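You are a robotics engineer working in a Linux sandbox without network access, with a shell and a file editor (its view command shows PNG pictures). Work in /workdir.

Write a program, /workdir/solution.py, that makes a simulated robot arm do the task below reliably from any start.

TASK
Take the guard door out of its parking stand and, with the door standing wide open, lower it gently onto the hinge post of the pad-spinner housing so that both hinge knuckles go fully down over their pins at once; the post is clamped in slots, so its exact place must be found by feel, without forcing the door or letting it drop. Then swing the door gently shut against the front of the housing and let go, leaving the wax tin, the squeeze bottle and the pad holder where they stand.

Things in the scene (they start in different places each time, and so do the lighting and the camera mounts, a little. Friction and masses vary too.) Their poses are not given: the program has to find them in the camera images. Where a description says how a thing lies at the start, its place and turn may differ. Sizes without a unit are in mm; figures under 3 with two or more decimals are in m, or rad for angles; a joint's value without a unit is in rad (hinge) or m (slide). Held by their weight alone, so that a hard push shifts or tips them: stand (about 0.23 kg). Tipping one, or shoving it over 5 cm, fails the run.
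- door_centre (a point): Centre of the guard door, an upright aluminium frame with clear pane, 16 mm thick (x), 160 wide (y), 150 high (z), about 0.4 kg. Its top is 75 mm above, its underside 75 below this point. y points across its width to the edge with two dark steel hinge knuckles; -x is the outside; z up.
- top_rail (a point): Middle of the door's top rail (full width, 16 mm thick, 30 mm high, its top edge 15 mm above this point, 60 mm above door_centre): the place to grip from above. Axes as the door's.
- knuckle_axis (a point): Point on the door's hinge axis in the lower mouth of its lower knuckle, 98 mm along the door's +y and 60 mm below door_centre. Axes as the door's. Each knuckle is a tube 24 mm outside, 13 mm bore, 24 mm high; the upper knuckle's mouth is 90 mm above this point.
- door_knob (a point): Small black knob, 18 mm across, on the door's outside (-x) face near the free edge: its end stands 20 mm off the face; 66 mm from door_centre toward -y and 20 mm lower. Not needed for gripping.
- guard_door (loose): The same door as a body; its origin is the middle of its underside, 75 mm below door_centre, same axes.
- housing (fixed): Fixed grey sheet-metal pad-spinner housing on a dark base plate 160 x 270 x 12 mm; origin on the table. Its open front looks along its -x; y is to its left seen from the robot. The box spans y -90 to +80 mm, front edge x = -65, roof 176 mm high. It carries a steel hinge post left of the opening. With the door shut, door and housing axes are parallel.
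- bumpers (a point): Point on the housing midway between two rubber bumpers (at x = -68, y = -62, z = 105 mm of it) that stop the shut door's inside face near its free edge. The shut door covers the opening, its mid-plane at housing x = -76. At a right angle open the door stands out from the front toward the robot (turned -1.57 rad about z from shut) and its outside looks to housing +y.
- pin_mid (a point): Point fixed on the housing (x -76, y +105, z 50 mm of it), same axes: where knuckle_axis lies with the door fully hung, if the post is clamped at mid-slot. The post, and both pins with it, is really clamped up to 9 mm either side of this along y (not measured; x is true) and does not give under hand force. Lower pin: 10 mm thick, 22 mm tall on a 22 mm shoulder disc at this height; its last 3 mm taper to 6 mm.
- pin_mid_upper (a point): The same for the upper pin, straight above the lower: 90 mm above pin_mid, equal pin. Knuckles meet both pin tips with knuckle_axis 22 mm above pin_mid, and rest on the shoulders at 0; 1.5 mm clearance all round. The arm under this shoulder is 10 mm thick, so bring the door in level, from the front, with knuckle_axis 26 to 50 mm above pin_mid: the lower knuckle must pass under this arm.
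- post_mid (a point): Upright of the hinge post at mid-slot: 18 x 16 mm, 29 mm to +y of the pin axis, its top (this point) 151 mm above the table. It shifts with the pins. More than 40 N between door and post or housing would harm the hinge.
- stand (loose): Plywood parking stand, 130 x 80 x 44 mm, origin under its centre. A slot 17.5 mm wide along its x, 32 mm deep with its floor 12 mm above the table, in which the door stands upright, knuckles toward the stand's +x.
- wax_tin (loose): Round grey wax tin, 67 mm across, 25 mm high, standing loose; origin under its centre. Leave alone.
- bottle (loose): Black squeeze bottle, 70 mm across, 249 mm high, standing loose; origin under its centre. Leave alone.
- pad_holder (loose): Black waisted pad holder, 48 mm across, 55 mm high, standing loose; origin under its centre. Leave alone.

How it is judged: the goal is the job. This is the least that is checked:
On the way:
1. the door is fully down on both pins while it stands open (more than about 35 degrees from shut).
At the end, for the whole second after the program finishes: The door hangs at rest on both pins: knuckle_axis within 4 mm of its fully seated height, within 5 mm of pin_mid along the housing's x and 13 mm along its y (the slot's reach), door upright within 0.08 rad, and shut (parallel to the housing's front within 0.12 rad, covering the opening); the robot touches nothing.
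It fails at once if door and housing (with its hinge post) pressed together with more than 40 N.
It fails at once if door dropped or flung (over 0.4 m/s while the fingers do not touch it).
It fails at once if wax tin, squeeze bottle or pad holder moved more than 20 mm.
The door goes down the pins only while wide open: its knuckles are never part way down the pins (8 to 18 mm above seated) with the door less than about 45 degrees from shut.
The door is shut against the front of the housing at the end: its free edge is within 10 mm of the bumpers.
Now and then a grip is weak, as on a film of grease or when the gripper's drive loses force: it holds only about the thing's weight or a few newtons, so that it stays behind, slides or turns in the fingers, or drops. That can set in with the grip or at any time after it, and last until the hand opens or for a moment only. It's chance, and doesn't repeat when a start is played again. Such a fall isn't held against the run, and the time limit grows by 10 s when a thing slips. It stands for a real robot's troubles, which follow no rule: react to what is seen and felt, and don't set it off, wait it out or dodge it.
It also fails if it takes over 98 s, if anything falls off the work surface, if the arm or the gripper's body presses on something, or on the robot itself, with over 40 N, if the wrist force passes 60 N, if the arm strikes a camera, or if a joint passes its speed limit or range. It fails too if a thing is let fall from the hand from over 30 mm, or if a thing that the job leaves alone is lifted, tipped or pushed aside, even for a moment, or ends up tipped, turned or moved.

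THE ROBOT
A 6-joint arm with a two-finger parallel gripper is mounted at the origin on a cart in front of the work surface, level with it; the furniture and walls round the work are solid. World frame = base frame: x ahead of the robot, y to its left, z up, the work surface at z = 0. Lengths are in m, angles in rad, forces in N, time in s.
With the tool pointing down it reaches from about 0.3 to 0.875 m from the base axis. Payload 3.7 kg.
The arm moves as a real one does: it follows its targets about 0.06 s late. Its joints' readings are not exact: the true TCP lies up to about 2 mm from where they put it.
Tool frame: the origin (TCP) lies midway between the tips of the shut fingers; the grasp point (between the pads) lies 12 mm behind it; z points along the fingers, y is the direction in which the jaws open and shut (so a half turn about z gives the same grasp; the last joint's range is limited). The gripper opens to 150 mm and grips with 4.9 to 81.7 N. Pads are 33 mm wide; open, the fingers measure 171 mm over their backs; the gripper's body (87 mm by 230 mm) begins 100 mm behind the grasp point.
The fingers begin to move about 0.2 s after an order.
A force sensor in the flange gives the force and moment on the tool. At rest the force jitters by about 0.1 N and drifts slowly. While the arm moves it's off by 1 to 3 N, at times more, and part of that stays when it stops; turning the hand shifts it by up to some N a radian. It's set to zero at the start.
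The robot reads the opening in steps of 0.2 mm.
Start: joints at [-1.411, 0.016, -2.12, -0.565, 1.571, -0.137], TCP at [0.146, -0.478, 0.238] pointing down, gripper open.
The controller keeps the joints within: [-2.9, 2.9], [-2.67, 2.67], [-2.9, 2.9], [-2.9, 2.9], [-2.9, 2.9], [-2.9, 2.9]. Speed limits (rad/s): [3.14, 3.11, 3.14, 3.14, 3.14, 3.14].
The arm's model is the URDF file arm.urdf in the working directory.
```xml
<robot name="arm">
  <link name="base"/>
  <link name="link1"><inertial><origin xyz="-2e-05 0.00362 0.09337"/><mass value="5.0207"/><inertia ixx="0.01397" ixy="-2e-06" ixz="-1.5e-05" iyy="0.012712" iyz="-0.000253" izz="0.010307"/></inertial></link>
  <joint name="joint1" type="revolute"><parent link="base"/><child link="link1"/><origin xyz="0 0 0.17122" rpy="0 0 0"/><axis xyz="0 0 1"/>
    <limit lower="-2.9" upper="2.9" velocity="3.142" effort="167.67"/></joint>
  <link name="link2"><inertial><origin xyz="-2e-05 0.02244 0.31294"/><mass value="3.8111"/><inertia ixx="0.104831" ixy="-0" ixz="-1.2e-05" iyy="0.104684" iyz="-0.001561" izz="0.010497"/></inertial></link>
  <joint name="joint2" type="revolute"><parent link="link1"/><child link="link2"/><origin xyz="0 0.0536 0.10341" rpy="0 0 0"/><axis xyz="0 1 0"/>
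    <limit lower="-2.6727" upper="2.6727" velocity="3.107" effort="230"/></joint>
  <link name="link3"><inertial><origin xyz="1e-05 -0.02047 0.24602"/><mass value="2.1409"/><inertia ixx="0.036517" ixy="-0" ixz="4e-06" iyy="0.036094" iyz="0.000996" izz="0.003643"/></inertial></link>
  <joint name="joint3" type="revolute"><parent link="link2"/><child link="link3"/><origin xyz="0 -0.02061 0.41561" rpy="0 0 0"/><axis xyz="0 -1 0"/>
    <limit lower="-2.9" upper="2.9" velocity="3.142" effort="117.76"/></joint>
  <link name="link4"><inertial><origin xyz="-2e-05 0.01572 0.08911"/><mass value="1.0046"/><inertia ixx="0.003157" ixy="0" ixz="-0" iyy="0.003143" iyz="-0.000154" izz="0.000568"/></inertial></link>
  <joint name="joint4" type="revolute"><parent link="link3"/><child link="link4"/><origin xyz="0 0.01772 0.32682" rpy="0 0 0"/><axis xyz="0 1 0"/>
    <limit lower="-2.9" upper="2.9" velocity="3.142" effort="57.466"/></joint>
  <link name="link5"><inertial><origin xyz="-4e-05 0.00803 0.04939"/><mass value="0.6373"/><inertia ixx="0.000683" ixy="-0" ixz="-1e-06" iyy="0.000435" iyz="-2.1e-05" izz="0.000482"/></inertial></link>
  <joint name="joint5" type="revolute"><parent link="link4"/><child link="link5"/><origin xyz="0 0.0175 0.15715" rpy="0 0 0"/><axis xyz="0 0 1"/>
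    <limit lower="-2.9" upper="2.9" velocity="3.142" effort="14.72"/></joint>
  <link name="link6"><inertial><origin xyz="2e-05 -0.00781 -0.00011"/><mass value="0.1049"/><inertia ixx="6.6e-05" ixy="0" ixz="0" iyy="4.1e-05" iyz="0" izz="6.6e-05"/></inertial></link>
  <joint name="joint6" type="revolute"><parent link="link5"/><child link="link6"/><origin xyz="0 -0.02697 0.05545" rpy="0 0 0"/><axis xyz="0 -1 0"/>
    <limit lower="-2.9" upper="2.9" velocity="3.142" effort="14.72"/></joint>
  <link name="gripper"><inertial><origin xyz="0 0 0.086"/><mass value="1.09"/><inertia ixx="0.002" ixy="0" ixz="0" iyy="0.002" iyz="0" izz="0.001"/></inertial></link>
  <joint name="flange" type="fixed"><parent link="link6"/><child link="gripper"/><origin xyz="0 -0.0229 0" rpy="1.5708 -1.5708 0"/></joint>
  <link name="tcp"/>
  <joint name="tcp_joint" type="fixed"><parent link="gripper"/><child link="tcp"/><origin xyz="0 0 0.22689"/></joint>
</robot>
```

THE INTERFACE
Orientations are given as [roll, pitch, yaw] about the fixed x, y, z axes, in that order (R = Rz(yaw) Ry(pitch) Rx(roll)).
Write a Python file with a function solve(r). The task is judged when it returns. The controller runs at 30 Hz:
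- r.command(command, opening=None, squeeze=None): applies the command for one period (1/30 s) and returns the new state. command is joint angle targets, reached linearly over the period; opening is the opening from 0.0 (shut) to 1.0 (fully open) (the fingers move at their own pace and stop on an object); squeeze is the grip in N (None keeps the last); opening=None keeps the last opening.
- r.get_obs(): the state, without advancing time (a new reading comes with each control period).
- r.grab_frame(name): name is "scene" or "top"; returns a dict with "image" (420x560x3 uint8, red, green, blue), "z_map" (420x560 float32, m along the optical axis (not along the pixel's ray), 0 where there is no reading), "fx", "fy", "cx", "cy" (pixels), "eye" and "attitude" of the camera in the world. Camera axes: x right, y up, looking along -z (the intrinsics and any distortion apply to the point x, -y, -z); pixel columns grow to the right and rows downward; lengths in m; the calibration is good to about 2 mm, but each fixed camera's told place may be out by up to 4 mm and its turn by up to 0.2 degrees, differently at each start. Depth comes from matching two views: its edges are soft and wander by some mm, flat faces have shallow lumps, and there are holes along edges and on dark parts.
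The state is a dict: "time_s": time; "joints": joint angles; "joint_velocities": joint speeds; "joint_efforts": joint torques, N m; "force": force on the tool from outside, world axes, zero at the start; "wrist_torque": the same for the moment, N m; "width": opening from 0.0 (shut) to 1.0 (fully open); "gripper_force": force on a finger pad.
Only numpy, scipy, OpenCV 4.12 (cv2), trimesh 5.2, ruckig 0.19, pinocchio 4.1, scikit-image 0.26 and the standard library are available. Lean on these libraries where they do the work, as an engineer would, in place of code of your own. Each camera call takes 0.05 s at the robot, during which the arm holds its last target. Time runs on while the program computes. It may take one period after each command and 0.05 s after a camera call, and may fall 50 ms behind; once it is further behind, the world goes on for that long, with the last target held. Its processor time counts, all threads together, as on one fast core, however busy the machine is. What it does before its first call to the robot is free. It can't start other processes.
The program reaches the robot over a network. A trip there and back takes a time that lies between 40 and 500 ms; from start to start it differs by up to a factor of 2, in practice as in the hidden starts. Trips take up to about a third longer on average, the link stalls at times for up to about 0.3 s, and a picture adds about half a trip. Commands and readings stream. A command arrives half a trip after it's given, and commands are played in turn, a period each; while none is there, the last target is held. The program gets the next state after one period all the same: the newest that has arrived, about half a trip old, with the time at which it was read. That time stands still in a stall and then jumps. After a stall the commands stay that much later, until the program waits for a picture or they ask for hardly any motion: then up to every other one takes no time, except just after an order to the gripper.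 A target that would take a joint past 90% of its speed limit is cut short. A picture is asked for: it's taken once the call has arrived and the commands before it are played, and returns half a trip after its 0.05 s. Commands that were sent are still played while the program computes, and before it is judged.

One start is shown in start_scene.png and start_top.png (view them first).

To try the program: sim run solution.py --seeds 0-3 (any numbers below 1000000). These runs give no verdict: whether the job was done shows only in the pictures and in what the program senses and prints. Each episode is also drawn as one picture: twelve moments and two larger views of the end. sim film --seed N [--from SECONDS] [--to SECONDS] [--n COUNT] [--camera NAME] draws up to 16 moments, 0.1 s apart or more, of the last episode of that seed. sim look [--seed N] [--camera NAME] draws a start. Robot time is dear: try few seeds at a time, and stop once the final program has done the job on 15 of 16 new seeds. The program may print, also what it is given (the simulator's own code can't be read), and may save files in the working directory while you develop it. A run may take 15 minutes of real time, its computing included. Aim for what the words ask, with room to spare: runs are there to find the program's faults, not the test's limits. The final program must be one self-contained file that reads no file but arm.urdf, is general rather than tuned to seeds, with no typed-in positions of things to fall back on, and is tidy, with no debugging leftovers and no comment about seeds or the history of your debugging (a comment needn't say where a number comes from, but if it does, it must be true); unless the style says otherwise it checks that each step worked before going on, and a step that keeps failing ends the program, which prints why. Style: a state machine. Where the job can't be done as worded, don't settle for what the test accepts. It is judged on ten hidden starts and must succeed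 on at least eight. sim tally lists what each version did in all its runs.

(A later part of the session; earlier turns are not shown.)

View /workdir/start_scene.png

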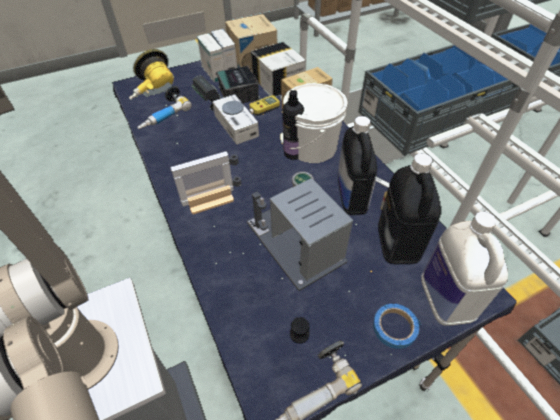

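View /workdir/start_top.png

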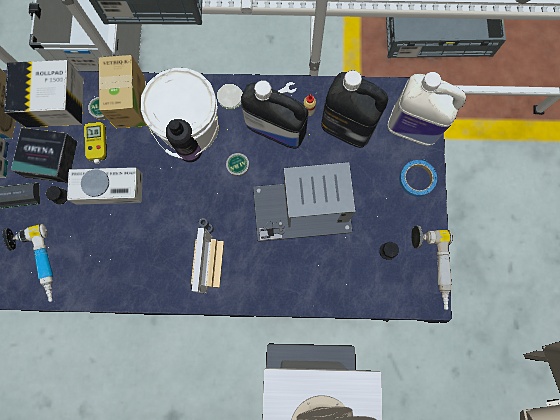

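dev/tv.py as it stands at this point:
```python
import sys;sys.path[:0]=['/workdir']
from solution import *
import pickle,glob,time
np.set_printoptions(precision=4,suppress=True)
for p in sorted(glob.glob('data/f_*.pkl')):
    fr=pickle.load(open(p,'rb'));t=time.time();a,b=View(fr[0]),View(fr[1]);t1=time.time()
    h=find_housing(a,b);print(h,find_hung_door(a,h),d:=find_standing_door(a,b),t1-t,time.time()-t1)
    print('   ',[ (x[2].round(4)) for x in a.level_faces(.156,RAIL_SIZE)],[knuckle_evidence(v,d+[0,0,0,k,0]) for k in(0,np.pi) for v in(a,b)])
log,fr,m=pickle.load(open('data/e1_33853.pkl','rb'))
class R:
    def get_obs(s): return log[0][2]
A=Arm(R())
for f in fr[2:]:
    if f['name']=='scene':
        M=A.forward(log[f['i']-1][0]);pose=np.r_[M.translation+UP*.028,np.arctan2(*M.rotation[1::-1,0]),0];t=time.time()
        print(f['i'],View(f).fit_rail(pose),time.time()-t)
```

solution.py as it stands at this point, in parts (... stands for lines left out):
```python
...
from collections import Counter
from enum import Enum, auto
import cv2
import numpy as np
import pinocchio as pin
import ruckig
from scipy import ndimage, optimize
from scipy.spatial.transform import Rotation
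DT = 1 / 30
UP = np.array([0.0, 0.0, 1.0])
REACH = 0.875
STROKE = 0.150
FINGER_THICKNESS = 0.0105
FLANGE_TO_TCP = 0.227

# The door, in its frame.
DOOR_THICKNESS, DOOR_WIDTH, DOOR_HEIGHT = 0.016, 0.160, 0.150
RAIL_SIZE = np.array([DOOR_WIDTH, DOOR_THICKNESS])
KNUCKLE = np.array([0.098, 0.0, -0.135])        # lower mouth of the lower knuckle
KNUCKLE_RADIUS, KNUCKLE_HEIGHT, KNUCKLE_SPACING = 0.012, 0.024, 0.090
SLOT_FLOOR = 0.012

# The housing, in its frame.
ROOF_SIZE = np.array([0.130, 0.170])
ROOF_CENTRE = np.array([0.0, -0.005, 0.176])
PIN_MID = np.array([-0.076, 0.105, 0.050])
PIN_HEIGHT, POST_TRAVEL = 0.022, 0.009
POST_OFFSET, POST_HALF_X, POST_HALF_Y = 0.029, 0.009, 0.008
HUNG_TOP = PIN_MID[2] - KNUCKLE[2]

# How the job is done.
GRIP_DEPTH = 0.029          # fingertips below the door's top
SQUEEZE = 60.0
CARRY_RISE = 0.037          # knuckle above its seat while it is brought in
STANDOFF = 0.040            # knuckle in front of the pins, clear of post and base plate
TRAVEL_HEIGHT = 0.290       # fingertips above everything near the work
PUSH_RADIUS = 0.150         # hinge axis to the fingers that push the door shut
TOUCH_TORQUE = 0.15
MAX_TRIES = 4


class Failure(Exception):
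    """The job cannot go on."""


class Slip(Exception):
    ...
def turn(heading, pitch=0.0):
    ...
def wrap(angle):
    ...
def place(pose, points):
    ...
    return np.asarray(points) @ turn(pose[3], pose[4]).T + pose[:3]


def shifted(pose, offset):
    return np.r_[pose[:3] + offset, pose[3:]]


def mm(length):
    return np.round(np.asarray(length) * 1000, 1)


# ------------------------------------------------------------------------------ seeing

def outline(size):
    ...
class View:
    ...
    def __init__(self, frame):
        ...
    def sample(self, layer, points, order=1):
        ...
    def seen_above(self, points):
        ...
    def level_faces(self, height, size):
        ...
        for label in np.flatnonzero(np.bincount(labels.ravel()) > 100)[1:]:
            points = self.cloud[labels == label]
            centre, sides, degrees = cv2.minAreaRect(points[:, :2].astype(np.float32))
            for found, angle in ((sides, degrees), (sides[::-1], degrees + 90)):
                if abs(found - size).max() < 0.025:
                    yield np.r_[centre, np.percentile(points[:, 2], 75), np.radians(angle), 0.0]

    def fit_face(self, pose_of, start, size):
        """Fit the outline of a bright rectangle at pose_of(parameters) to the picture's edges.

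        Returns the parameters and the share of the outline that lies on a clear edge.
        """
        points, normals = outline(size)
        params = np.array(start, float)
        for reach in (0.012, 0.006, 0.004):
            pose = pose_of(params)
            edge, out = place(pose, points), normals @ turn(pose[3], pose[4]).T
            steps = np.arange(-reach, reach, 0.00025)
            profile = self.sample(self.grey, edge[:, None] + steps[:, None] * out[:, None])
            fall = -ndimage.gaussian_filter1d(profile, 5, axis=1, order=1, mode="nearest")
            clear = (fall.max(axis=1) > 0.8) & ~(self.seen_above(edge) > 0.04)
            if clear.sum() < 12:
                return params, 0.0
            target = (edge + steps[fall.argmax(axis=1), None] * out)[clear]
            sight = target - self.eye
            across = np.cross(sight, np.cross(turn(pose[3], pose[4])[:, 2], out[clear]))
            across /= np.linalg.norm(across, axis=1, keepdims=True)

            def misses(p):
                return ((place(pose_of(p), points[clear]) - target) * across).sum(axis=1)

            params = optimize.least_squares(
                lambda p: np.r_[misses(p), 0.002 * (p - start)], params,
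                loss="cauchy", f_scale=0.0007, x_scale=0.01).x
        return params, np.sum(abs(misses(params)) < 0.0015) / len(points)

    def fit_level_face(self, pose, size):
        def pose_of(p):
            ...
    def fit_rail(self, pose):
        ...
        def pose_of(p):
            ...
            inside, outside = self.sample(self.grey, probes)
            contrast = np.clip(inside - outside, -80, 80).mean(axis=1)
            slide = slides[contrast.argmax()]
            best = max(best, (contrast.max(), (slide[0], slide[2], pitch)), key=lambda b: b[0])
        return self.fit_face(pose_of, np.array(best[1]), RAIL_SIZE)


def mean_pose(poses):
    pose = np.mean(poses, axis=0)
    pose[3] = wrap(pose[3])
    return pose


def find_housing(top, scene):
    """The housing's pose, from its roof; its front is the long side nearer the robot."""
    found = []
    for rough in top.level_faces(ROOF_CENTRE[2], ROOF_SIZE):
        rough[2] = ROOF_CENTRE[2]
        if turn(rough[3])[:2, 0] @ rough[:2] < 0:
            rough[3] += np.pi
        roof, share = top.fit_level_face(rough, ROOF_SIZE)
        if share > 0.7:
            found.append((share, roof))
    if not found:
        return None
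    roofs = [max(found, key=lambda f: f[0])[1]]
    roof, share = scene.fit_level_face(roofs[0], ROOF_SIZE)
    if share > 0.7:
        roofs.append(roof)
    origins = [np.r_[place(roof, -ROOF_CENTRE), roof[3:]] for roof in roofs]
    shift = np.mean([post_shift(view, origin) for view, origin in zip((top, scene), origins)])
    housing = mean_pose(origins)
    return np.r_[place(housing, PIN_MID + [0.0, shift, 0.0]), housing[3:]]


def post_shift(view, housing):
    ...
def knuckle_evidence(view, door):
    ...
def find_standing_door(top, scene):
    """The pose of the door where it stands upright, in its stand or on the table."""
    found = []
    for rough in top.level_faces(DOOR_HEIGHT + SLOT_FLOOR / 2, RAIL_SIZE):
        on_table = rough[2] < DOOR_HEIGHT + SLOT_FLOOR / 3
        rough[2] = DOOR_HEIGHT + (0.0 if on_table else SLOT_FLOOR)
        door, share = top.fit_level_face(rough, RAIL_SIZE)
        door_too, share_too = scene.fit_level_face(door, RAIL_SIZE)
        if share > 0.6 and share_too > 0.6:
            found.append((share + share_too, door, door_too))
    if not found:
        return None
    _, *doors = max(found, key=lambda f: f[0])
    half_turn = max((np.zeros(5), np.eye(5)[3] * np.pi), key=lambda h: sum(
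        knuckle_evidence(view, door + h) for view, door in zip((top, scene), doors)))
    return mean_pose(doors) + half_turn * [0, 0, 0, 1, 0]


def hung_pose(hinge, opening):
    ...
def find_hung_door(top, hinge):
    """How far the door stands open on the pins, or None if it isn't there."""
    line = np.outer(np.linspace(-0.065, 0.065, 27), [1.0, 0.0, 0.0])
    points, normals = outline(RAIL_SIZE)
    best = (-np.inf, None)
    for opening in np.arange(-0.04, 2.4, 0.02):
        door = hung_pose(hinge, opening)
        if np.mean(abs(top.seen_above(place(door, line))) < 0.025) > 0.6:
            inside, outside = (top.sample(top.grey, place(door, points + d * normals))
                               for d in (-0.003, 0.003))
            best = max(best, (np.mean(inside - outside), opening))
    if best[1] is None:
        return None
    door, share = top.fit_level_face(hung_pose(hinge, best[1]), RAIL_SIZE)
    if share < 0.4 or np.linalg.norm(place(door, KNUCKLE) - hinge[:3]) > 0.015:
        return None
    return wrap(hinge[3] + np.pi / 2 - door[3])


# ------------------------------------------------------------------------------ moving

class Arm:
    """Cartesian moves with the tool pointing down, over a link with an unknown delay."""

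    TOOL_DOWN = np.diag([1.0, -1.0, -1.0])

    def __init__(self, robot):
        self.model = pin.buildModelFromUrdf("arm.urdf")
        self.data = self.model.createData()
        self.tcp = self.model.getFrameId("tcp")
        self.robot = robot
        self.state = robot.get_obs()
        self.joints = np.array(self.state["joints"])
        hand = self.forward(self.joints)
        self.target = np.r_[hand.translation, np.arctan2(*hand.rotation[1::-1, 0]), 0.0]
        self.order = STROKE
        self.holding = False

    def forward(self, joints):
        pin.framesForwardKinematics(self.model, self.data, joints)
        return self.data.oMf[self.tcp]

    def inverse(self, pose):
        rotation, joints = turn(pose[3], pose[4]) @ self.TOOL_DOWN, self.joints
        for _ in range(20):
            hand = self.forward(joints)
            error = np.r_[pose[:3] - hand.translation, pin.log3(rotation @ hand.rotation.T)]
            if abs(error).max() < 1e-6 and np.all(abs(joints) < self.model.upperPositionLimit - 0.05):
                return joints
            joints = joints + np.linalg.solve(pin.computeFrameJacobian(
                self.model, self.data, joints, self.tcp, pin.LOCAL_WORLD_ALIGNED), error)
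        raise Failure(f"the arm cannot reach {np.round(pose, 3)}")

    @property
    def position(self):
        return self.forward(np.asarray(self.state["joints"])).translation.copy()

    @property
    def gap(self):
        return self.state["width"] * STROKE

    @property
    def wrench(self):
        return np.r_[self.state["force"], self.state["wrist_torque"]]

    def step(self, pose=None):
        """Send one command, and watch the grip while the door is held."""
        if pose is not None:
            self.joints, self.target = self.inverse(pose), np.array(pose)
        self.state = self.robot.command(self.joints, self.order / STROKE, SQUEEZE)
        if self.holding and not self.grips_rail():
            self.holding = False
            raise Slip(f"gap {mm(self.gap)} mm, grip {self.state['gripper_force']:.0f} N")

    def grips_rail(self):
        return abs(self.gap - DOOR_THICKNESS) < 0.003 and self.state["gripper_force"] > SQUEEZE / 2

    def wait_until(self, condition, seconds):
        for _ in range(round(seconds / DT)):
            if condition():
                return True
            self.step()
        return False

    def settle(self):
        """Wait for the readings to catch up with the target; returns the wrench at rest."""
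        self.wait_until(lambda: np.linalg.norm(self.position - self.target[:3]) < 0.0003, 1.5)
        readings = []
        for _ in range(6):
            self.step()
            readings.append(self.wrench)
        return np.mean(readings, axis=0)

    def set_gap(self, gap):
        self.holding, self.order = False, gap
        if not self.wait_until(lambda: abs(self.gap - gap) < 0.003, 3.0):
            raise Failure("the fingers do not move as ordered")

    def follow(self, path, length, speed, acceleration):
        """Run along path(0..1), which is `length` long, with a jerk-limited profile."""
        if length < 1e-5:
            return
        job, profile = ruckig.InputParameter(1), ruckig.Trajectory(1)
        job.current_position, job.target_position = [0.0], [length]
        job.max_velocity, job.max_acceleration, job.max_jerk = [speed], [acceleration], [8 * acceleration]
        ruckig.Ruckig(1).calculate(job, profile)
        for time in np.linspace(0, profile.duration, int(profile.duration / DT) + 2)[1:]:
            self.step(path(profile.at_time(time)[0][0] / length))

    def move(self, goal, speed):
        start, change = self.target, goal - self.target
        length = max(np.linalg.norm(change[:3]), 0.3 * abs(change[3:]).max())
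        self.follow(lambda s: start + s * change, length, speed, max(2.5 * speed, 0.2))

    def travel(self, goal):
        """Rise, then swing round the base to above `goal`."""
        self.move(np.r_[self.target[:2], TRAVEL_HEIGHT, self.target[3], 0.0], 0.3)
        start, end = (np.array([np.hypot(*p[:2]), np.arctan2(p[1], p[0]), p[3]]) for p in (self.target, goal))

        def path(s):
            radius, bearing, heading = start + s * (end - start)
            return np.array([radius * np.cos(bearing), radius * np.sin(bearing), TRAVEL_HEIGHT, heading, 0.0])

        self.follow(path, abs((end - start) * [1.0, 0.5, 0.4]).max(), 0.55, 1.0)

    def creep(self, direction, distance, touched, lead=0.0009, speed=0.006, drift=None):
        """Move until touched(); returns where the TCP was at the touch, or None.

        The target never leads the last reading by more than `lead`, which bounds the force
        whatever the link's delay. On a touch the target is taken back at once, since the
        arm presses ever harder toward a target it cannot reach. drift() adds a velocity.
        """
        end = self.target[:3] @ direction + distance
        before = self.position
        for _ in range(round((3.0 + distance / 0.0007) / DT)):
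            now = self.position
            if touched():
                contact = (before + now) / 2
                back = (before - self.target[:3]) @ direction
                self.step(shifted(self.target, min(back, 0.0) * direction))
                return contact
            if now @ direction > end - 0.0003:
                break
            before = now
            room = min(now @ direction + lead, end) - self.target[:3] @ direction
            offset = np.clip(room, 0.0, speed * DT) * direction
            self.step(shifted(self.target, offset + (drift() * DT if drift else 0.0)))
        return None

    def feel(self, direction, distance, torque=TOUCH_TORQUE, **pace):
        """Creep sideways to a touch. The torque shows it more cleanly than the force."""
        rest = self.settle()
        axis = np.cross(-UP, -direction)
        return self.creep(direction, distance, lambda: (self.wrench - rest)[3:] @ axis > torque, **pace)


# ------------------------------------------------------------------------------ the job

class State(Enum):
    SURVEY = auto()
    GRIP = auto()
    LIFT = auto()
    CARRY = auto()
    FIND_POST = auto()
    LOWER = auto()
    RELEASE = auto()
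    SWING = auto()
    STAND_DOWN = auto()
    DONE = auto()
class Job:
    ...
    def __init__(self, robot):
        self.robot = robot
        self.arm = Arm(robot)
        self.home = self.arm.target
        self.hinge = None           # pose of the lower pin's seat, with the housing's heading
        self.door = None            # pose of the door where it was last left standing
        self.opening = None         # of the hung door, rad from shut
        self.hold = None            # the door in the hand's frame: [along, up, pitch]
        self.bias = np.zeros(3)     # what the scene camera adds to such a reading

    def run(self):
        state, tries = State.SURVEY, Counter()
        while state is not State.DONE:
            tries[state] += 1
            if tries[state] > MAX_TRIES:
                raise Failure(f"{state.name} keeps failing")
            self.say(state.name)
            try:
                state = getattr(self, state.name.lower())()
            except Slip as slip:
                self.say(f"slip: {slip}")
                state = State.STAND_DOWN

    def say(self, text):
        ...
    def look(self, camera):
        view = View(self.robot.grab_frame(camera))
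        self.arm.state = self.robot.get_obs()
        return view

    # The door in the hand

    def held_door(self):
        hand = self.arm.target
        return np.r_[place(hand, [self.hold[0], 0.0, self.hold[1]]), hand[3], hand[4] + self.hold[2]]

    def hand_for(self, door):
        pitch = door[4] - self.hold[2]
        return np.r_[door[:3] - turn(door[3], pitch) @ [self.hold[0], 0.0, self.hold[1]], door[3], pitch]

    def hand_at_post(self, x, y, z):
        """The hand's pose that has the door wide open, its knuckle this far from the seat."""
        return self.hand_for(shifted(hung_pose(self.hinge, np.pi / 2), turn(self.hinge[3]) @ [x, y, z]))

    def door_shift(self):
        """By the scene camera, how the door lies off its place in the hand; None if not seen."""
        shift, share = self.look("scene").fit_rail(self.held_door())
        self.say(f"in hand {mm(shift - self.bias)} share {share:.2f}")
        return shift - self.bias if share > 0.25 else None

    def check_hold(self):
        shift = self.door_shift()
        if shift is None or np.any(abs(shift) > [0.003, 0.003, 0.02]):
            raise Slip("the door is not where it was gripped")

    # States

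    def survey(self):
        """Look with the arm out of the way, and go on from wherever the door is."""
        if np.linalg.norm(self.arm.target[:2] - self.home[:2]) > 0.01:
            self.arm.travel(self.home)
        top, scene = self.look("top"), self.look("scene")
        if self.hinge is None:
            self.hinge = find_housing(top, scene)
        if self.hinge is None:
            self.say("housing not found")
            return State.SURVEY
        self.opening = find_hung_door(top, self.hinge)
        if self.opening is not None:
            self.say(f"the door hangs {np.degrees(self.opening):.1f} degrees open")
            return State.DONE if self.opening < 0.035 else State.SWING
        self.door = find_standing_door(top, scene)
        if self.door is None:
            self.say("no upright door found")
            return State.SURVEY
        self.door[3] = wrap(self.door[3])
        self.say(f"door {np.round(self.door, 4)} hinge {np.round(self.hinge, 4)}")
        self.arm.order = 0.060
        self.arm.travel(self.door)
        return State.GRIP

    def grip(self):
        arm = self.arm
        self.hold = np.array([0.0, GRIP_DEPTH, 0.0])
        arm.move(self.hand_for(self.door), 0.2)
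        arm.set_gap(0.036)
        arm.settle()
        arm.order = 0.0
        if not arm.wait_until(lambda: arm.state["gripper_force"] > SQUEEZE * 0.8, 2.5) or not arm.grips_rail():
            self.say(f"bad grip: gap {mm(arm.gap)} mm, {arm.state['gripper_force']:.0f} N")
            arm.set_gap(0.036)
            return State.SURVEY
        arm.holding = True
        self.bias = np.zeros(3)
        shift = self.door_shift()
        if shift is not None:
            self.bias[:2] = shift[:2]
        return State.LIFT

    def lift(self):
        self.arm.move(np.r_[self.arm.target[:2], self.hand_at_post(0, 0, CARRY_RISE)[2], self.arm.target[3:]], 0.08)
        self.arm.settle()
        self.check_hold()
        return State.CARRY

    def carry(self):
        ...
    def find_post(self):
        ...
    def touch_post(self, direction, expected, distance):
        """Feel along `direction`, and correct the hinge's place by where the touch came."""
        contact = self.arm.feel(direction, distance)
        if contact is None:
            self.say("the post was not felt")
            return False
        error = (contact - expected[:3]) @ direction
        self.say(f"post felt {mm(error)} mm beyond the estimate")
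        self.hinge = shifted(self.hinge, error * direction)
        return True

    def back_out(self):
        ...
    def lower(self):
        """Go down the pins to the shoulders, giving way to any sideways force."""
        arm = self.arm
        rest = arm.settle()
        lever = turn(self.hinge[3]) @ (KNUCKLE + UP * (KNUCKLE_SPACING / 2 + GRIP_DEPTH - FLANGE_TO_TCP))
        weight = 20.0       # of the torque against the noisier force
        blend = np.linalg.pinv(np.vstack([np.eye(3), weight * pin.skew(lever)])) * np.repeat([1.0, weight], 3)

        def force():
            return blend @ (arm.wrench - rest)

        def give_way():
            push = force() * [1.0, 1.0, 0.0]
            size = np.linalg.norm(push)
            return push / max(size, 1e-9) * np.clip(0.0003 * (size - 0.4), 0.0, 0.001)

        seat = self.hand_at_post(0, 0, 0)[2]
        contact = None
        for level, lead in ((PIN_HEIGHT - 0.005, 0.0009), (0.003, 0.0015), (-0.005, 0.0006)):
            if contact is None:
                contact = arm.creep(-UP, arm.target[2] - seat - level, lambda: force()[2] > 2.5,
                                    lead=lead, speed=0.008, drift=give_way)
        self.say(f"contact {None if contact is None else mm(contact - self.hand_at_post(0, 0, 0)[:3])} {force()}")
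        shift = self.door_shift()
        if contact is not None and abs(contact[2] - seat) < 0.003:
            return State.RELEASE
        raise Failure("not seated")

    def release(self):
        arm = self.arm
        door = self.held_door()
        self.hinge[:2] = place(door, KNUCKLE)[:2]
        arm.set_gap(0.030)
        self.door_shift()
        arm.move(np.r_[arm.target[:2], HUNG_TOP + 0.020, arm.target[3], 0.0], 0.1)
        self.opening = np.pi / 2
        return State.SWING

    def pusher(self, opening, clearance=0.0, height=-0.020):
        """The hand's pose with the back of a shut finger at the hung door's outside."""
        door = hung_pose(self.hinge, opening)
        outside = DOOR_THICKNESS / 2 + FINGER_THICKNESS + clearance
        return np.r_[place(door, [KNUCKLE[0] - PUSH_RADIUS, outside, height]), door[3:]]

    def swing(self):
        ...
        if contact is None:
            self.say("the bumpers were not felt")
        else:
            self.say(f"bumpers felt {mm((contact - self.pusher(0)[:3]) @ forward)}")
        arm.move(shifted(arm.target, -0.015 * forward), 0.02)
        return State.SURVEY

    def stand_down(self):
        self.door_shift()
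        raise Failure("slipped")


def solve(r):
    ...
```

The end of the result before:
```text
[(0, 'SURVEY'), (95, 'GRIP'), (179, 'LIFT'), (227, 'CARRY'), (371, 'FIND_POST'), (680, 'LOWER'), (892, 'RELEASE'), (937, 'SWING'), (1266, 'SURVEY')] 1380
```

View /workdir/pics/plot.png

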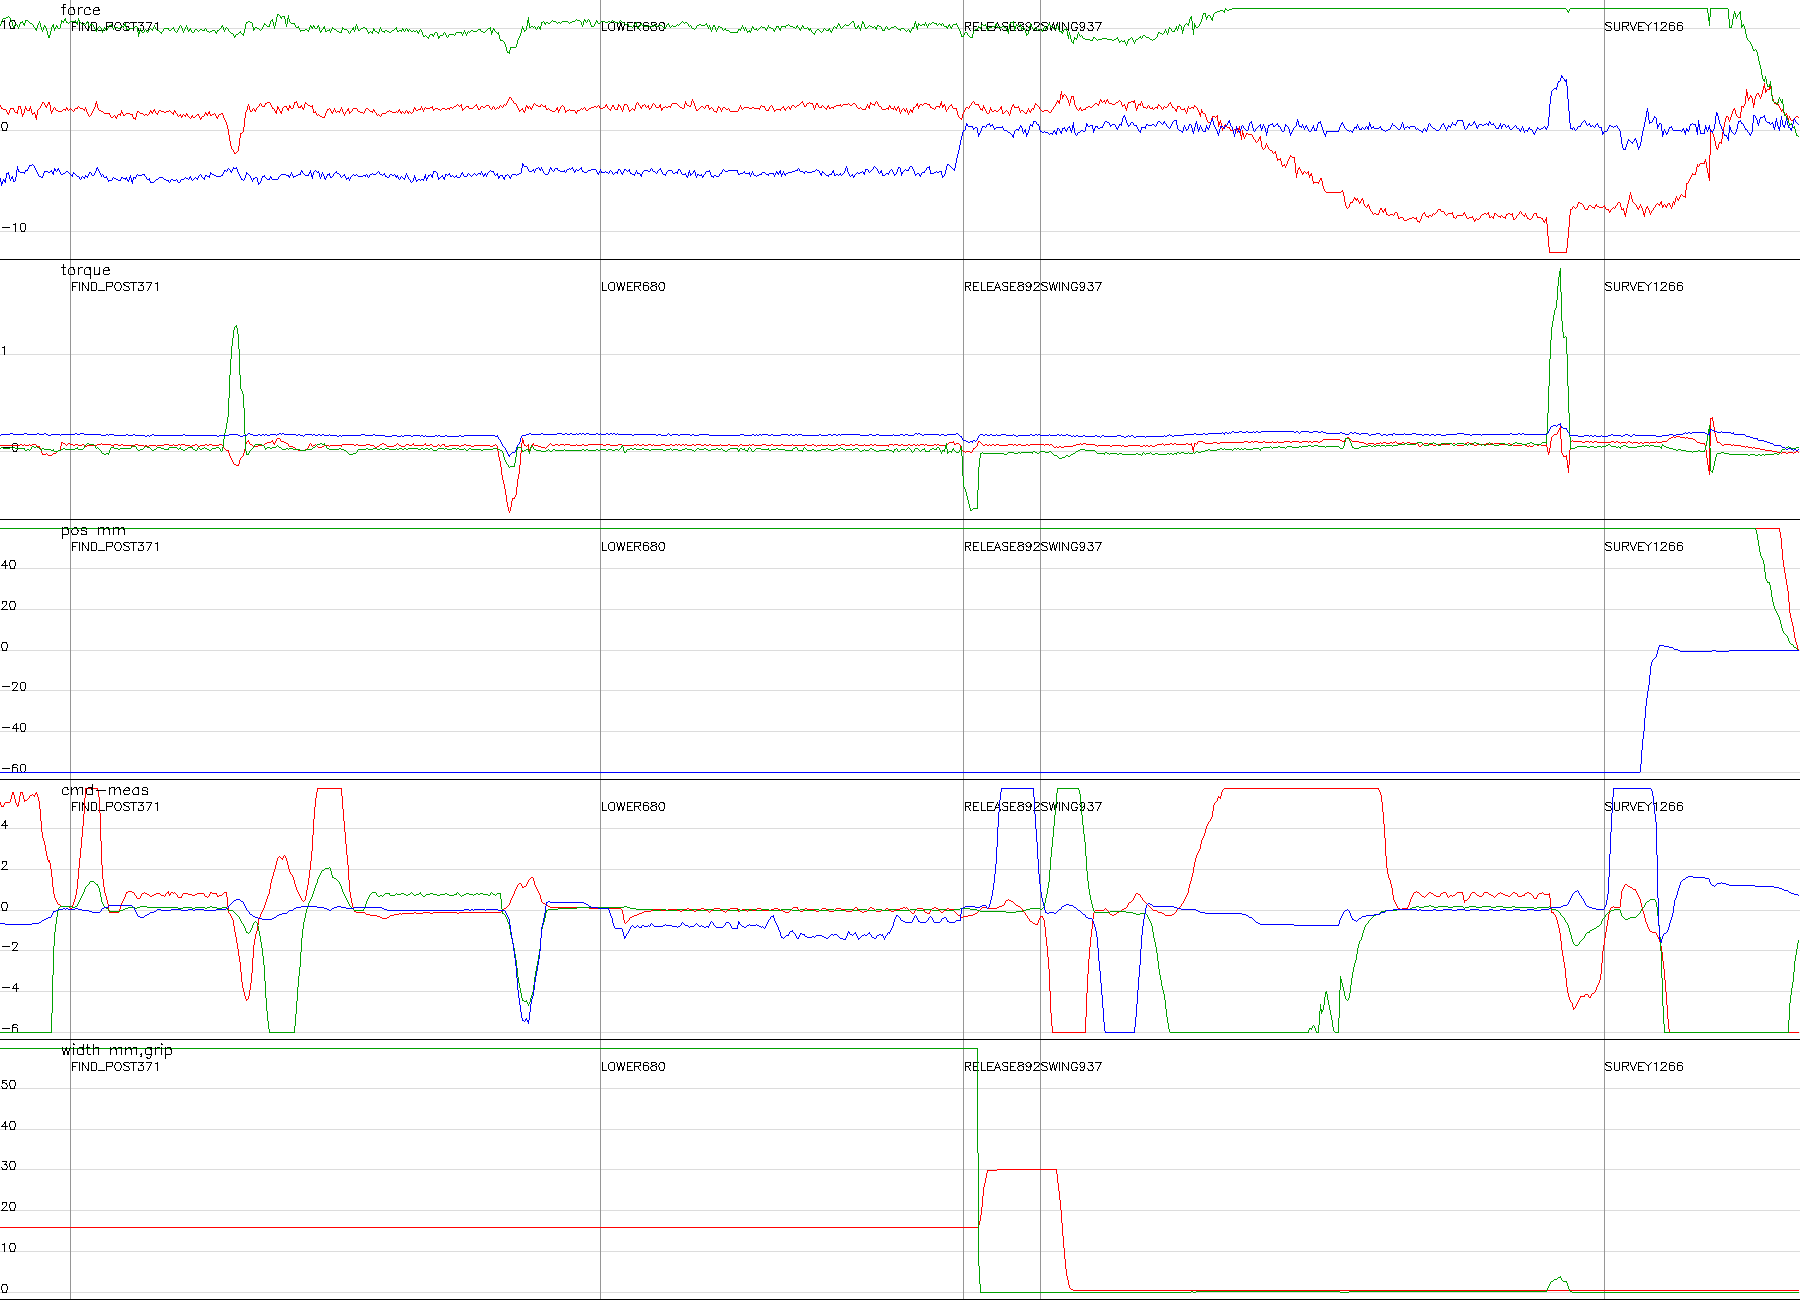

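```bash
cd /workdir; cat > dev/rect.py <<'E'
import sys;sys.path[:0]=['/workdir']
from solution import *
import pickle
rows=[]
for p in sys.argv[1:]:
    log,fr,m=pickle.load(open(p,'rb'))
    class R:
        def get_obs(s): return log[0][2]
    A=Arm(R());row=[]
    for f in [f for f in fr[2:] if f['name']=='scene'][:5]:
        M=A.forward(log[f['i']-1][0]);pose=np.r_[M.translation+UP*.029,np.arctan2(*M.rotation[1::-1,0]),0]
        v=View(f);s,sh=v.fit_rail(pose);pose=np.r_[place(pose,[s[0],0,s[1]]),pose[3],0]
        Z,X=np.meshgrid(np.arange(.03,-.17,-.0005),np.arange(-.1,.12,.0005),indexing='ij')
        W=place(pose,np.stack([X,X*0-.008,Z],-1))
        im=np.stack([v.sample(f['image'][...,c].astype(float),W) for c in(2,1,0)],-1).astype(np.uint8).copy()
        for z in(0,-.03,-.12,-.13,-.15): cv2.line(im,(0,int((.03-z)/.0005)),(30,int((.03-z)/.0005)),(0,0,255))
        for x in(-.08,-.06,.06,.08): cv2.line(im,(int((x+.1)/.0005),380),(int((x+.1)/.0005),400),(0,0,255))
        row.append(im)
    rows.append(np.hstack(row+[row[0]*0]*(5-len(row))))
cv2.imwrite('pics/z1.png',np.vstack(rows))
E
python dev/rect.py data/r_*.pkl
```

View /workdir/pics/z1.png

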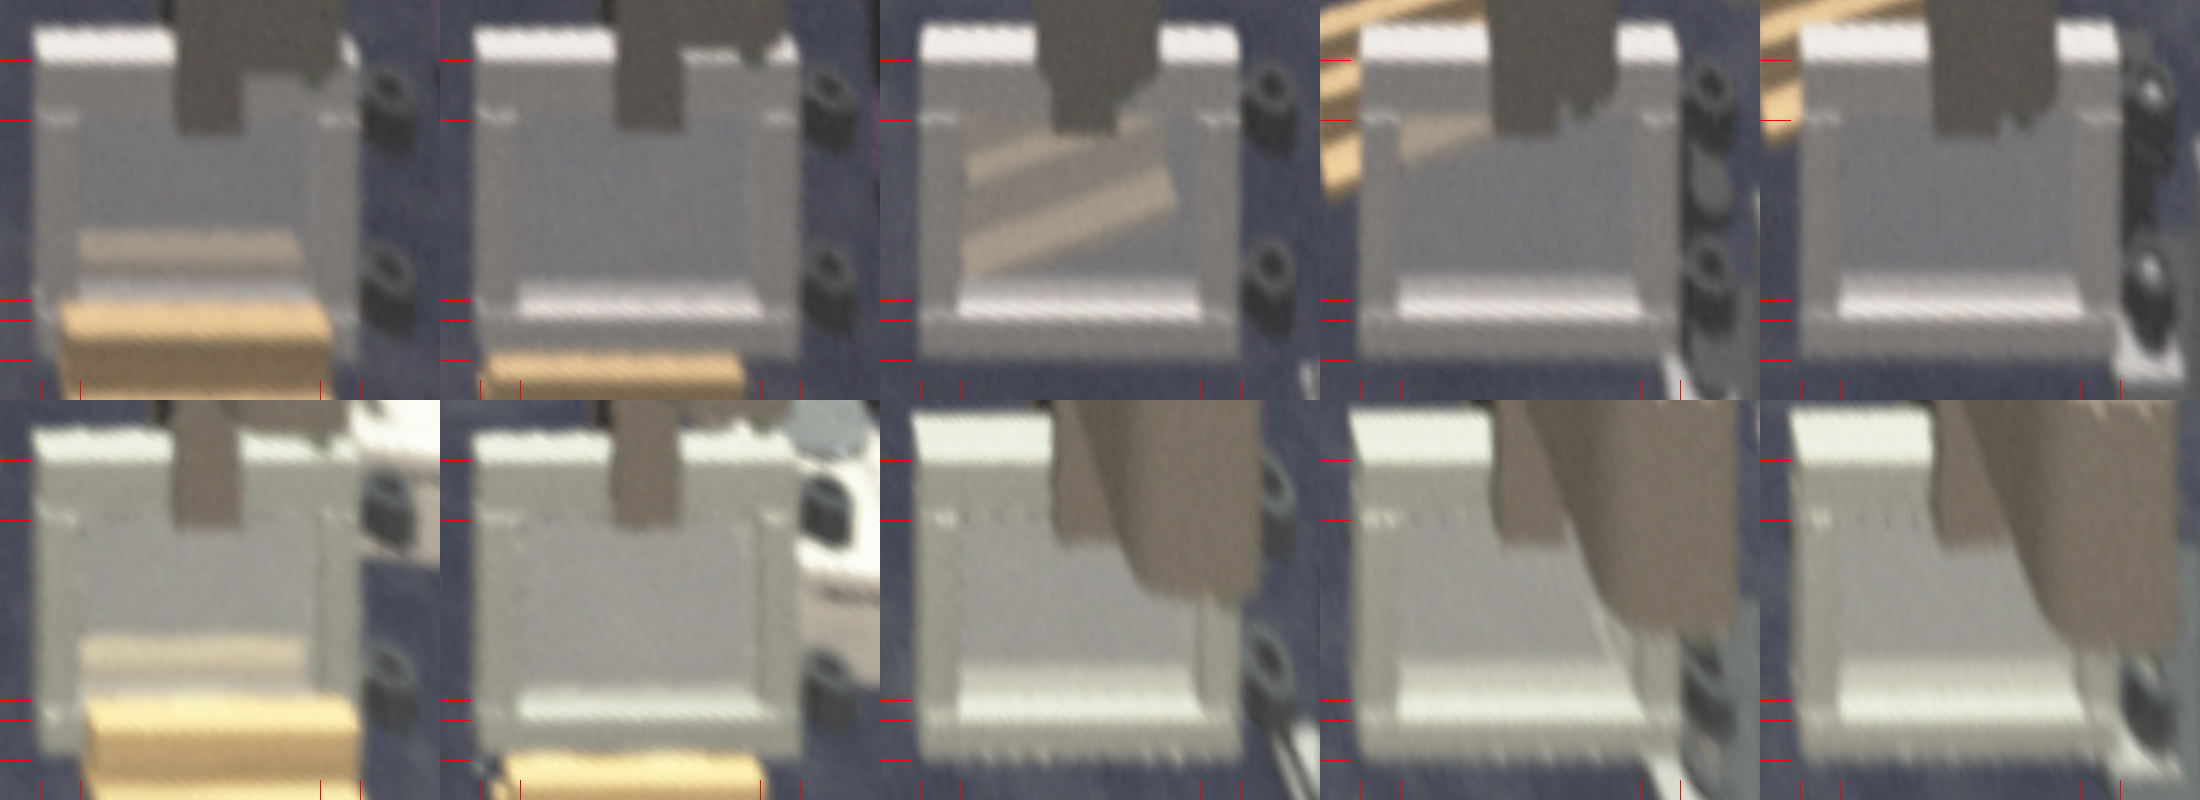

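```bash
cd /workdir; cat > dev/edit1.py <<'E'
import re
s=open('solution.py').read()
def rep(a,b):
    global s
    assert s.count(a)==1,(s.count(a),a);s=s.replace(a,b)
def between(a,b,new):
    global s
    i=s.index(a);j=s.index(b,i);s=s[:i]+new+s[j:]
rep('''SLOT_FLOOR = 0.012
''','''LEDGE_LENGTH, LEDGE_DEPTH = 0.120, 0.128        # the bottom rail's top face, as seen in pictures
SLOT_FLOOR, STAND_HEIGHT = 0.012, 0.044
''')
rep('''SQUEEZE = 60.0
''','''SQUEEZE = 60.0
LOOSE_GAP = 0.024           # lets the door settle between the fingers but not fall over
''')
between('    def fit_face(','def mean_pose','''    def fit_edges(self, pose_of, start, points, normals):
        """Fit edge points of bright level faces, at pose_of(parameters), to the picture's edges.

        Returns the parameters and the share of the points that lie on a clear edge.
        """
        params = np.array(start, float)
        for reach in (0.012, 0.006, 0.004):
            pose = pose_of(params)
            axes = turn(pose[3], pose[4])
            edge, out = place(pose, points), normals @ axes.T
            steps = np.arange(-reach, reach, 0.00025)
            profile = self.sample(self.grey, edge[:, None] + steps[:, None] * out[:, None])
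            fall = -ndimage.gaussian_filter1d(profile, 5, axis=1, order=1, mode="nearest")
            clear = (fall.max(axis=1) > 0.6) & ~(self.seen_above(edge) > 0.04)
            if clear.sum() < 12:
                return params, 0.0
            target = (edge + steps[fall.argmax(axis=1), None] * out)[clear]
            across = np.cross(target - self.eye, np.cross(axes[:, 2], out[clear]))
            across /= np.linalg.norm(across, axis=1, keepdims=True)

            def misses(p):
                return ((place(pose_of(p), points[clear]) - target) * across).sum(axis=1)

            params = optimize.least_squares(
                lambda p: np.r_[misses(p), 0.002 * (p - start)], params,
                loss="cauchy", f_scale=0.0007, x_scale=0.01).x
        return params, np.sum(abs(misses(params)) < 0.0015) / len(points)

    def fit_level_face(self, pose, size):
        def pose_of(p):
            return pose + [p[0], p[1], 0.0, p[2], 0.0]
        params, share = self.fit_edges(pose_of, np.zeros(3), *outline(size))
        return pose_of(params), share

    def level_door_shift(self, door):
        """How far an upright door lies from this pose, as [along, up, 0]; None if not seen."""
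        shift, share = self.fit_edges(lambda p: slid(door, [*p, 0.0]), np.zeros(2), *outline(RAIL_SIZE))
        return np.r_[shift, 0.0] if share > 0.25 else None

    def door_shift(self, door):
        """How the door has moved in its own plane, as [along, up, pitch]; None if not seen."""
        axes = turn(door[3], door[4])
        side = np.sign((self.eye - door[:3]) @ axes[:, 1])
        ledge = np.outer(np.linspace(-0.45, 0.45, 24), [LEDGE_LENGTH, 0.0, 0.0])
        ledge += [0.0, side * DOOR_THICKNESS / 2, -LEDGE_DEPTH]
        points, normals = outline(RAIL_SIZE)
        points, normals = np.vstack([points, ledge]), np.vstack([normals, np.tile([0.0, side, 0.0], (24, 1))])

        rim = np.stack([points - 0.003 * normals, points + 0.003 * normals])
        slides = np.mgrid[-0.024:0.025:0.004, 0:1, -0.040:0.009:0.003].reshape(3, -1).T
        candidates = []
        for pitch in np.arange(-0.36, 0.37, 0.03):
            probes = place(slid(door, [0.0, 0.0, pitch]), rim)[:, None] + (slides @ axes.T)[:, None]
            inside, outside = self.sample(self.grey, probes)
            contrast = np.clip(inside - outside, -60, 60).mean(axis=1)
            along, _, up = slides[contrast.argmax()]
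            candidates.append((contrast.max(), along, up, pitch))
        shift, share = self.fit_edges(lambda p: slid(door, p), np.array(max(candidates)[1:]), points, normals)
        print("   share", round(share, 2))
        return shift if share > 0.3 else None

    def is_bare_table(self, points):
        rise = self.seen_above(points)
        return np.mean(abs(rise) < 0.010) > 0.9 and not np.sum(abs(rise) > 0.016) > 1


''')
rep('''def mm(length)''','''def slid(pose, shift):
    """The pose moved in its own upright plane by [along, up, pitch]."""
    return np.r_[place(pose, [shift[0], 0.0, shift[1]]), pose[3], pose[4] + shift[2]]


def mm(length)''')
rep('''    STAND_DOWN = auto()
''','''    ASSESS_SLIP = auto()
    STAND_DOWN = auto()
    RESEAT = auto()
''')
rep('''state = State.STAND_DOWN

    def say''','''state = State.ASSESS_SLIP

    def say''')
rep('''        self.opening = None         # of the hung door, rad from shut
''','''        self.opening = None         # of the hung door, rad from shut
        self.seated = False         # the knuckles have been felt down on their shoulders
        self.overview = None        # the last top view without the arm in it
''')
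between('    def held_door','    def hand_for','''    def held_door(self):
        return slid(self.arm.target, self.hold)

    def knuckle_offset(self):
        """Where the held door's lower knuckle is from its seat, in the housing's axes."""
        return (place(self.held_door(), KNUCKLE) - self.hinge[:3]) @ turn(self.hinge[3])

''')
between('    def door_shift(self):','    # States','''    def door_shift(self):
        """By the scene camera, how the door lies off its place in the hand; None if not seen."""
        shift = self.look("scene").door_shift(self.held_door())
        self.say(f"in hand {None if shift is None else mm(shift - self.bias)}")
        return None if shift is None else shift - self.bias

    def update_hold(self):
        shift = self.door_shift()
        if shift is not None:
            self.hold = self.hold + np.r_[(turn(0.0, self.hold[2]) @ [shift[0], 0.0, shift[1]])[::2], shift[2]]

    def check_hold(self):
        shift = self.door_shift()
        if shift is None or np.any(abs(shift) > [0.003, 0.004, 0.015]):
            raise Slip("the door is not where it was gripped")

    def close_on_rail(self):
        """Bring the open fingers to the top rail of self.door and grip; False if they miss it."""
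        arm = self.arm
        self.hold = np.array([0.0, GRIP_DEPTH, 0.0])
        arm.move(self.hand_for(self.door), 0.2 if arm.order > LOOSE_GAP else 0.05)
        arm.set_gap(min(arm.order, 0.036))
        arm.settle()
        arm.order = 0.0
        arm.holding = arm.wait_until(arm.grips_rail, 2.0)
        if not arm.holding:
            self.say(f"bad grip: gap {mm(arm.gap)} mm, {arm.state['gripper_force']:.0f} N")
            arm.set_gap(0.036)
        return arm.holding

''')
between('        top, scene = self.look("top")','    def lift(self)','''        top, scene = self.look("top"), self.look("scene")
        self.overview = top
        if self.hinge is None:
            self.hinge = find_hinge(top, scene)
        if self.hinge is None:
            self.say("housing not found")
            return State.SURVEY
        self.opening = find_hung_door(top, self.hinge)
        if self.opening is None:
            self.seated = False
            self.door = find_standing_door(top, scene)
        else:
            self.say(f"the door hangs {np.degrees(self.opening):.1f} degrees open")
            if self.seated:
                return State.DONE if self.opening < SHUT else State.SWING
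            if self.opening < 1.0:
                raise Failure("the door has swung to before it was felt to be down on the pins")
            self.door = hung_pose(self.hinge, self.opening)
        if self.door is None:
            self.say("the door neither stands upright nor hangs on the pins")
            return State.SURVEY
        self.say(f"door {np.round(self.door, 4)} hinge {np.round(self.hinge, 4)}")
        self.arm.order = 0.060
        self.arm.travel(self.door)
        return State.GRIP if self.opening is None else State.RESEAT

    def grip(self):
        """Grip the standing door, and note how the scene camera sees it in a fresh grip."""
        if not self.close_on_rail():
            return State.SURVEY
        bias = self.look("scene").level_door_shift(self.held_door())
        self.say(f"bias {bias}")
        if bias is not None:
            self.bias = bias
        return State.LIFT

''')
rep('def find_housing(top, scene):\n    """The housing\'s pose, from its roof; its front is the long side nearer the robot."""','def find_hinge(top, scene):\n    """The pose of the lower pin\'s seat, from the housing\'s roof, whose front faces the robot."""')
rep('''    return mean_pose(doors) + half_turn * [0, 0, 0, 1, 0]''','''    return mean_pose([door + half_turn for door in doors])''')
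rep('TOUCH_TORQUE = 0.15\n','TOUCH_TORQUE = 0.15\nSHUT = 0.04                 # rad from parallel to the housing\'s front\n')
between('        self.say(f"contact {None','    def pusher','''        self.say(f"contact {None if contact is None else mm(contact - self.hand_at_post(0, 0, 0)[:3])} {force()}")
        self.check_hold()
        if contact is not None and contact[2] - seat < 0.006:
            return State.RELEASE
        self.say("the knuckles did not come down on their shoulders")
        arm.move(shifted(arm.target, UP * (CARRY_RISE - self.knuckle_offset()[2])), 0.02)
        self.back_out()
        return State.CARRY

    def release(self):
        arm = self.arm
        self.hinge[:2] = place(self.held_door(), KNUCKLE)[:2]
        self.seated = True
        arm.set_gap(0.030)
        arm.move(np.r_[arm.target[:2], HUNG_TOP + 0.020, arm.target[3], 0.0], 0.1)
        return State.SWING

''')
rep('''        if shift is not None:
            self.hold = self.hold''','''        if shift is not None:
            self.hold = self.hold''')
rep('''        arm.settle()
        self.check_hold()
        return State.LOWER''','''        arm.settle()
        self.check_hold()
        self.opening = np.pi / 2
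        return State.LOWER''')
rep('''        seat = self.hand_at_post(0, 0, 0)[2]
''','''        seat = arm.target[2] - self.knuckle_offset()[2]
''')
rep('''            if contact is None:
                contact = arm.creep''','''            if contact is None and arm.target[2] > seat + level:
                contact = arm.creep''')
between('    def stand_down(self)','def solve','''    # States that deal with a slip

    def assess_slip(self):
        arm = self.arm
        arm.holding = False
        self.update_hold()
        if arm.gap < DOOR_THICKNESS - 0.004:
            self.say("the door has left the fingers")
            arm.move(shifted(arm.target, 0.010 * UP), 0.1)
            return State.SURVEY
        offset = self.knuckle_offset()
        if np.hypot(*offset[:2]) < 0.008 and offset[2] < PIN_HEIGHT - 0.005:
            self.door = shifted(hung_pose(self.hinge, self.opening), UP * max(offset[2], 0.0))
            arm.set_gap(LOOSE_GAP)
            return State.RESEAT
        return State.STAND_DOWN

    def reseat(self):
        """Grip the door afresh where it hangs on the pins, and take out its sag."""
        if not self.close_on_rail():
            return State.SURVEY
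        self.update_hold()
        door = self.held_door()
        pivot = KNUCKLE + UP * (KNUCKLE_SPACING + KNUCKLE_HEIGHT) / 2
        level = np.r_[place(door, pivot) - turn(door[3]) @ pivot + 0.003 * UP, door[3], 0.0]
        self.arm.move(self.hand_for(level), 0.01)
        return State.LOWER

    def stand_down(self):
        """Stand the door level in its slot if it is still there, else on bare table, and loosen the grip."""
        arm = self.arm
        door = np.r_[self.held_door()[:4], 0.0]
        underside = door[2] - DOOR_HEIGHT - abs(np.sin(self.held_door()[4])) * DOOR_WIDTH / 2
        if np.linalg.norm(arm.target[:2] - self.door[:2]) < 0.003 and underside < STAND_HEIGHT:
            door[2] = self.door[2]
        else:
            door[2] = HUNG_TOP + CARRY_RISE
            arm.move(self.hand_for(door), 0.04)
            if abs(self.knuckle_offset()[1]) < 0.060:
                self.back_out()
            door = self.free_spot()
            arm.move(self.hand_for(np.r_[door[:2], self.held_door()[2], door[3:]]), 0.1)
        arm.move(self.hand_for(shifted(door, 0.007 * UP)), 0.06)
        rest = arm.settle()
        if arm.creep(-UP, 0.014, lambda: (arm.wrench - rest)[2] > 2.5, lead=0.0012) is None:
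            self.say("no support was felt under the door")
        arm.set_gap(LOOSE_GAP)
        shift = self.look("scene").door_shift(door)
        if shift is None or abs(shift[2]) > 0.03:
            self.say("the door does not stand where it was put")
            arm.set_gap(0.036)
            return State.SURVEY
        self.door = slid(door, [shift[0] - self.bias[0], 0.0, 0.0])
        return State.GRIP

    def free_spot(self):
        """The nearest pose, no nearer the housing, in which the held door can stand on bare table."""
        here = self.held_door()
        footprint = np.mgrid[-0.090:0.121:0.005, -0.020:0.021:0.005, 0:1].reshape(3, -1).T - UP * DOOR_HEIGHT
        offsets = np.mgrid[-0.06:0.001:0.01, -0.15:0.151:0.01, 0:1].reshape(3, -1).T @ turn(self.hinge[3]).T
        for offset in sorted(offsets, key=np.linalg.norm):
            spot = np.r_[here[:2] + offset[:2], DOOR_HEIGHT, here[3], 0.0]
            if self.overview.is_bare_table(place(spot, footprint)):
                return spot
        raise Failure("there is no bare table to stand the slipping door on")


''')
open('solution.py','w').write(s)
E
python dev/edit1.py; cat > dev/tv.py <<'E'
import sys;sys.path[:0]=['/workdir']
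from solution import *
import pickle,glob,time
np.set_printoptions(precision=4,suppress=True)
for p in sys.argv[1:]:
  log,fr,m=pickle.load(open(p,'rb'));print(p)
  class R:
    def get_obs(s): return log[0][2]
  A=Arm(R());top=View(fr[0]);h=find_hinge(top,View(fr[1]))
  for k,f in enumerate([f for f in fr[2:] if f['name']=='scene'][:6]):
        M=A.forward(log[f['i']-1][0]);pose=np.r_[M.translation+UP*.029,np.arctan2(*M.rotation[1::-1,0]),0];t=time.time();v=View(f)
        if k==0:b=v.level_door_shift(pose);print('bias',b)
        else:
            s=v.door_shift(pose);print(f['i'],s if s is None else mm(s-b),time.time()-t)
            if k<3:
                J=Job(R());J.arm.target=pose-[0,0,.029,0,0];J.hold=np.array([0,.029,0]);J.hinge=h;J.overview=top;t=time.time();print('   spot',mm(J.free_spot()-pose),time.time()-t)
E
OMP_NUM_THREADS=1 python dev/tv.py data/r_*.pkl
```

```text
data/r_33853.pkl
bias [-0.0024  0.0037  0.    ]
   share 0.71
232 [-0.3 -1.2 11.9] 0.07532191276550293
   spot [-19.6  54.9 -72.    0.    0. ] 0.002959728240966797
   share 0.76
287 [-0.2 -1.8  3. ] 0.06859517097473145
   spot [  0.   0. -72.   0.   0.] 0.0006406307220458984
   share 0.73
630 [-0.4 -2.6  4.1] 0.07002139091491699
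   share 0.73
930 [-0.5 -2.1 -0.4] 0.06746220588684082
   share 0.73
946 [ -3.3  -5.3 -23. ] 0.0706491470336914
data/r_34078.pkl
bias [ 0.0018 -0.0017  0.    ]
   share 0.88
227 [ 0.3 -0.3 -2.2] 0.07100510597229004
   spot [  8.8 -49.2 -72.    0.    0. ] 0.0038492679595947266
   share 0.57
371 [-0.2 -3.5 21.9] 0.0746002197265625
   spot [  0.   0. -72.   0.   0.] 0.0008819103240966797
   share 0.59
680 [-0.  -3.1 20. ] 0.07349610328674316
   share 0.59
892 [ 0.5 -3.  13.7] 0.07724905014038086
   share 0.62
906 [ -3.1  -5.5 -25.8] 0.07231926918029785
```

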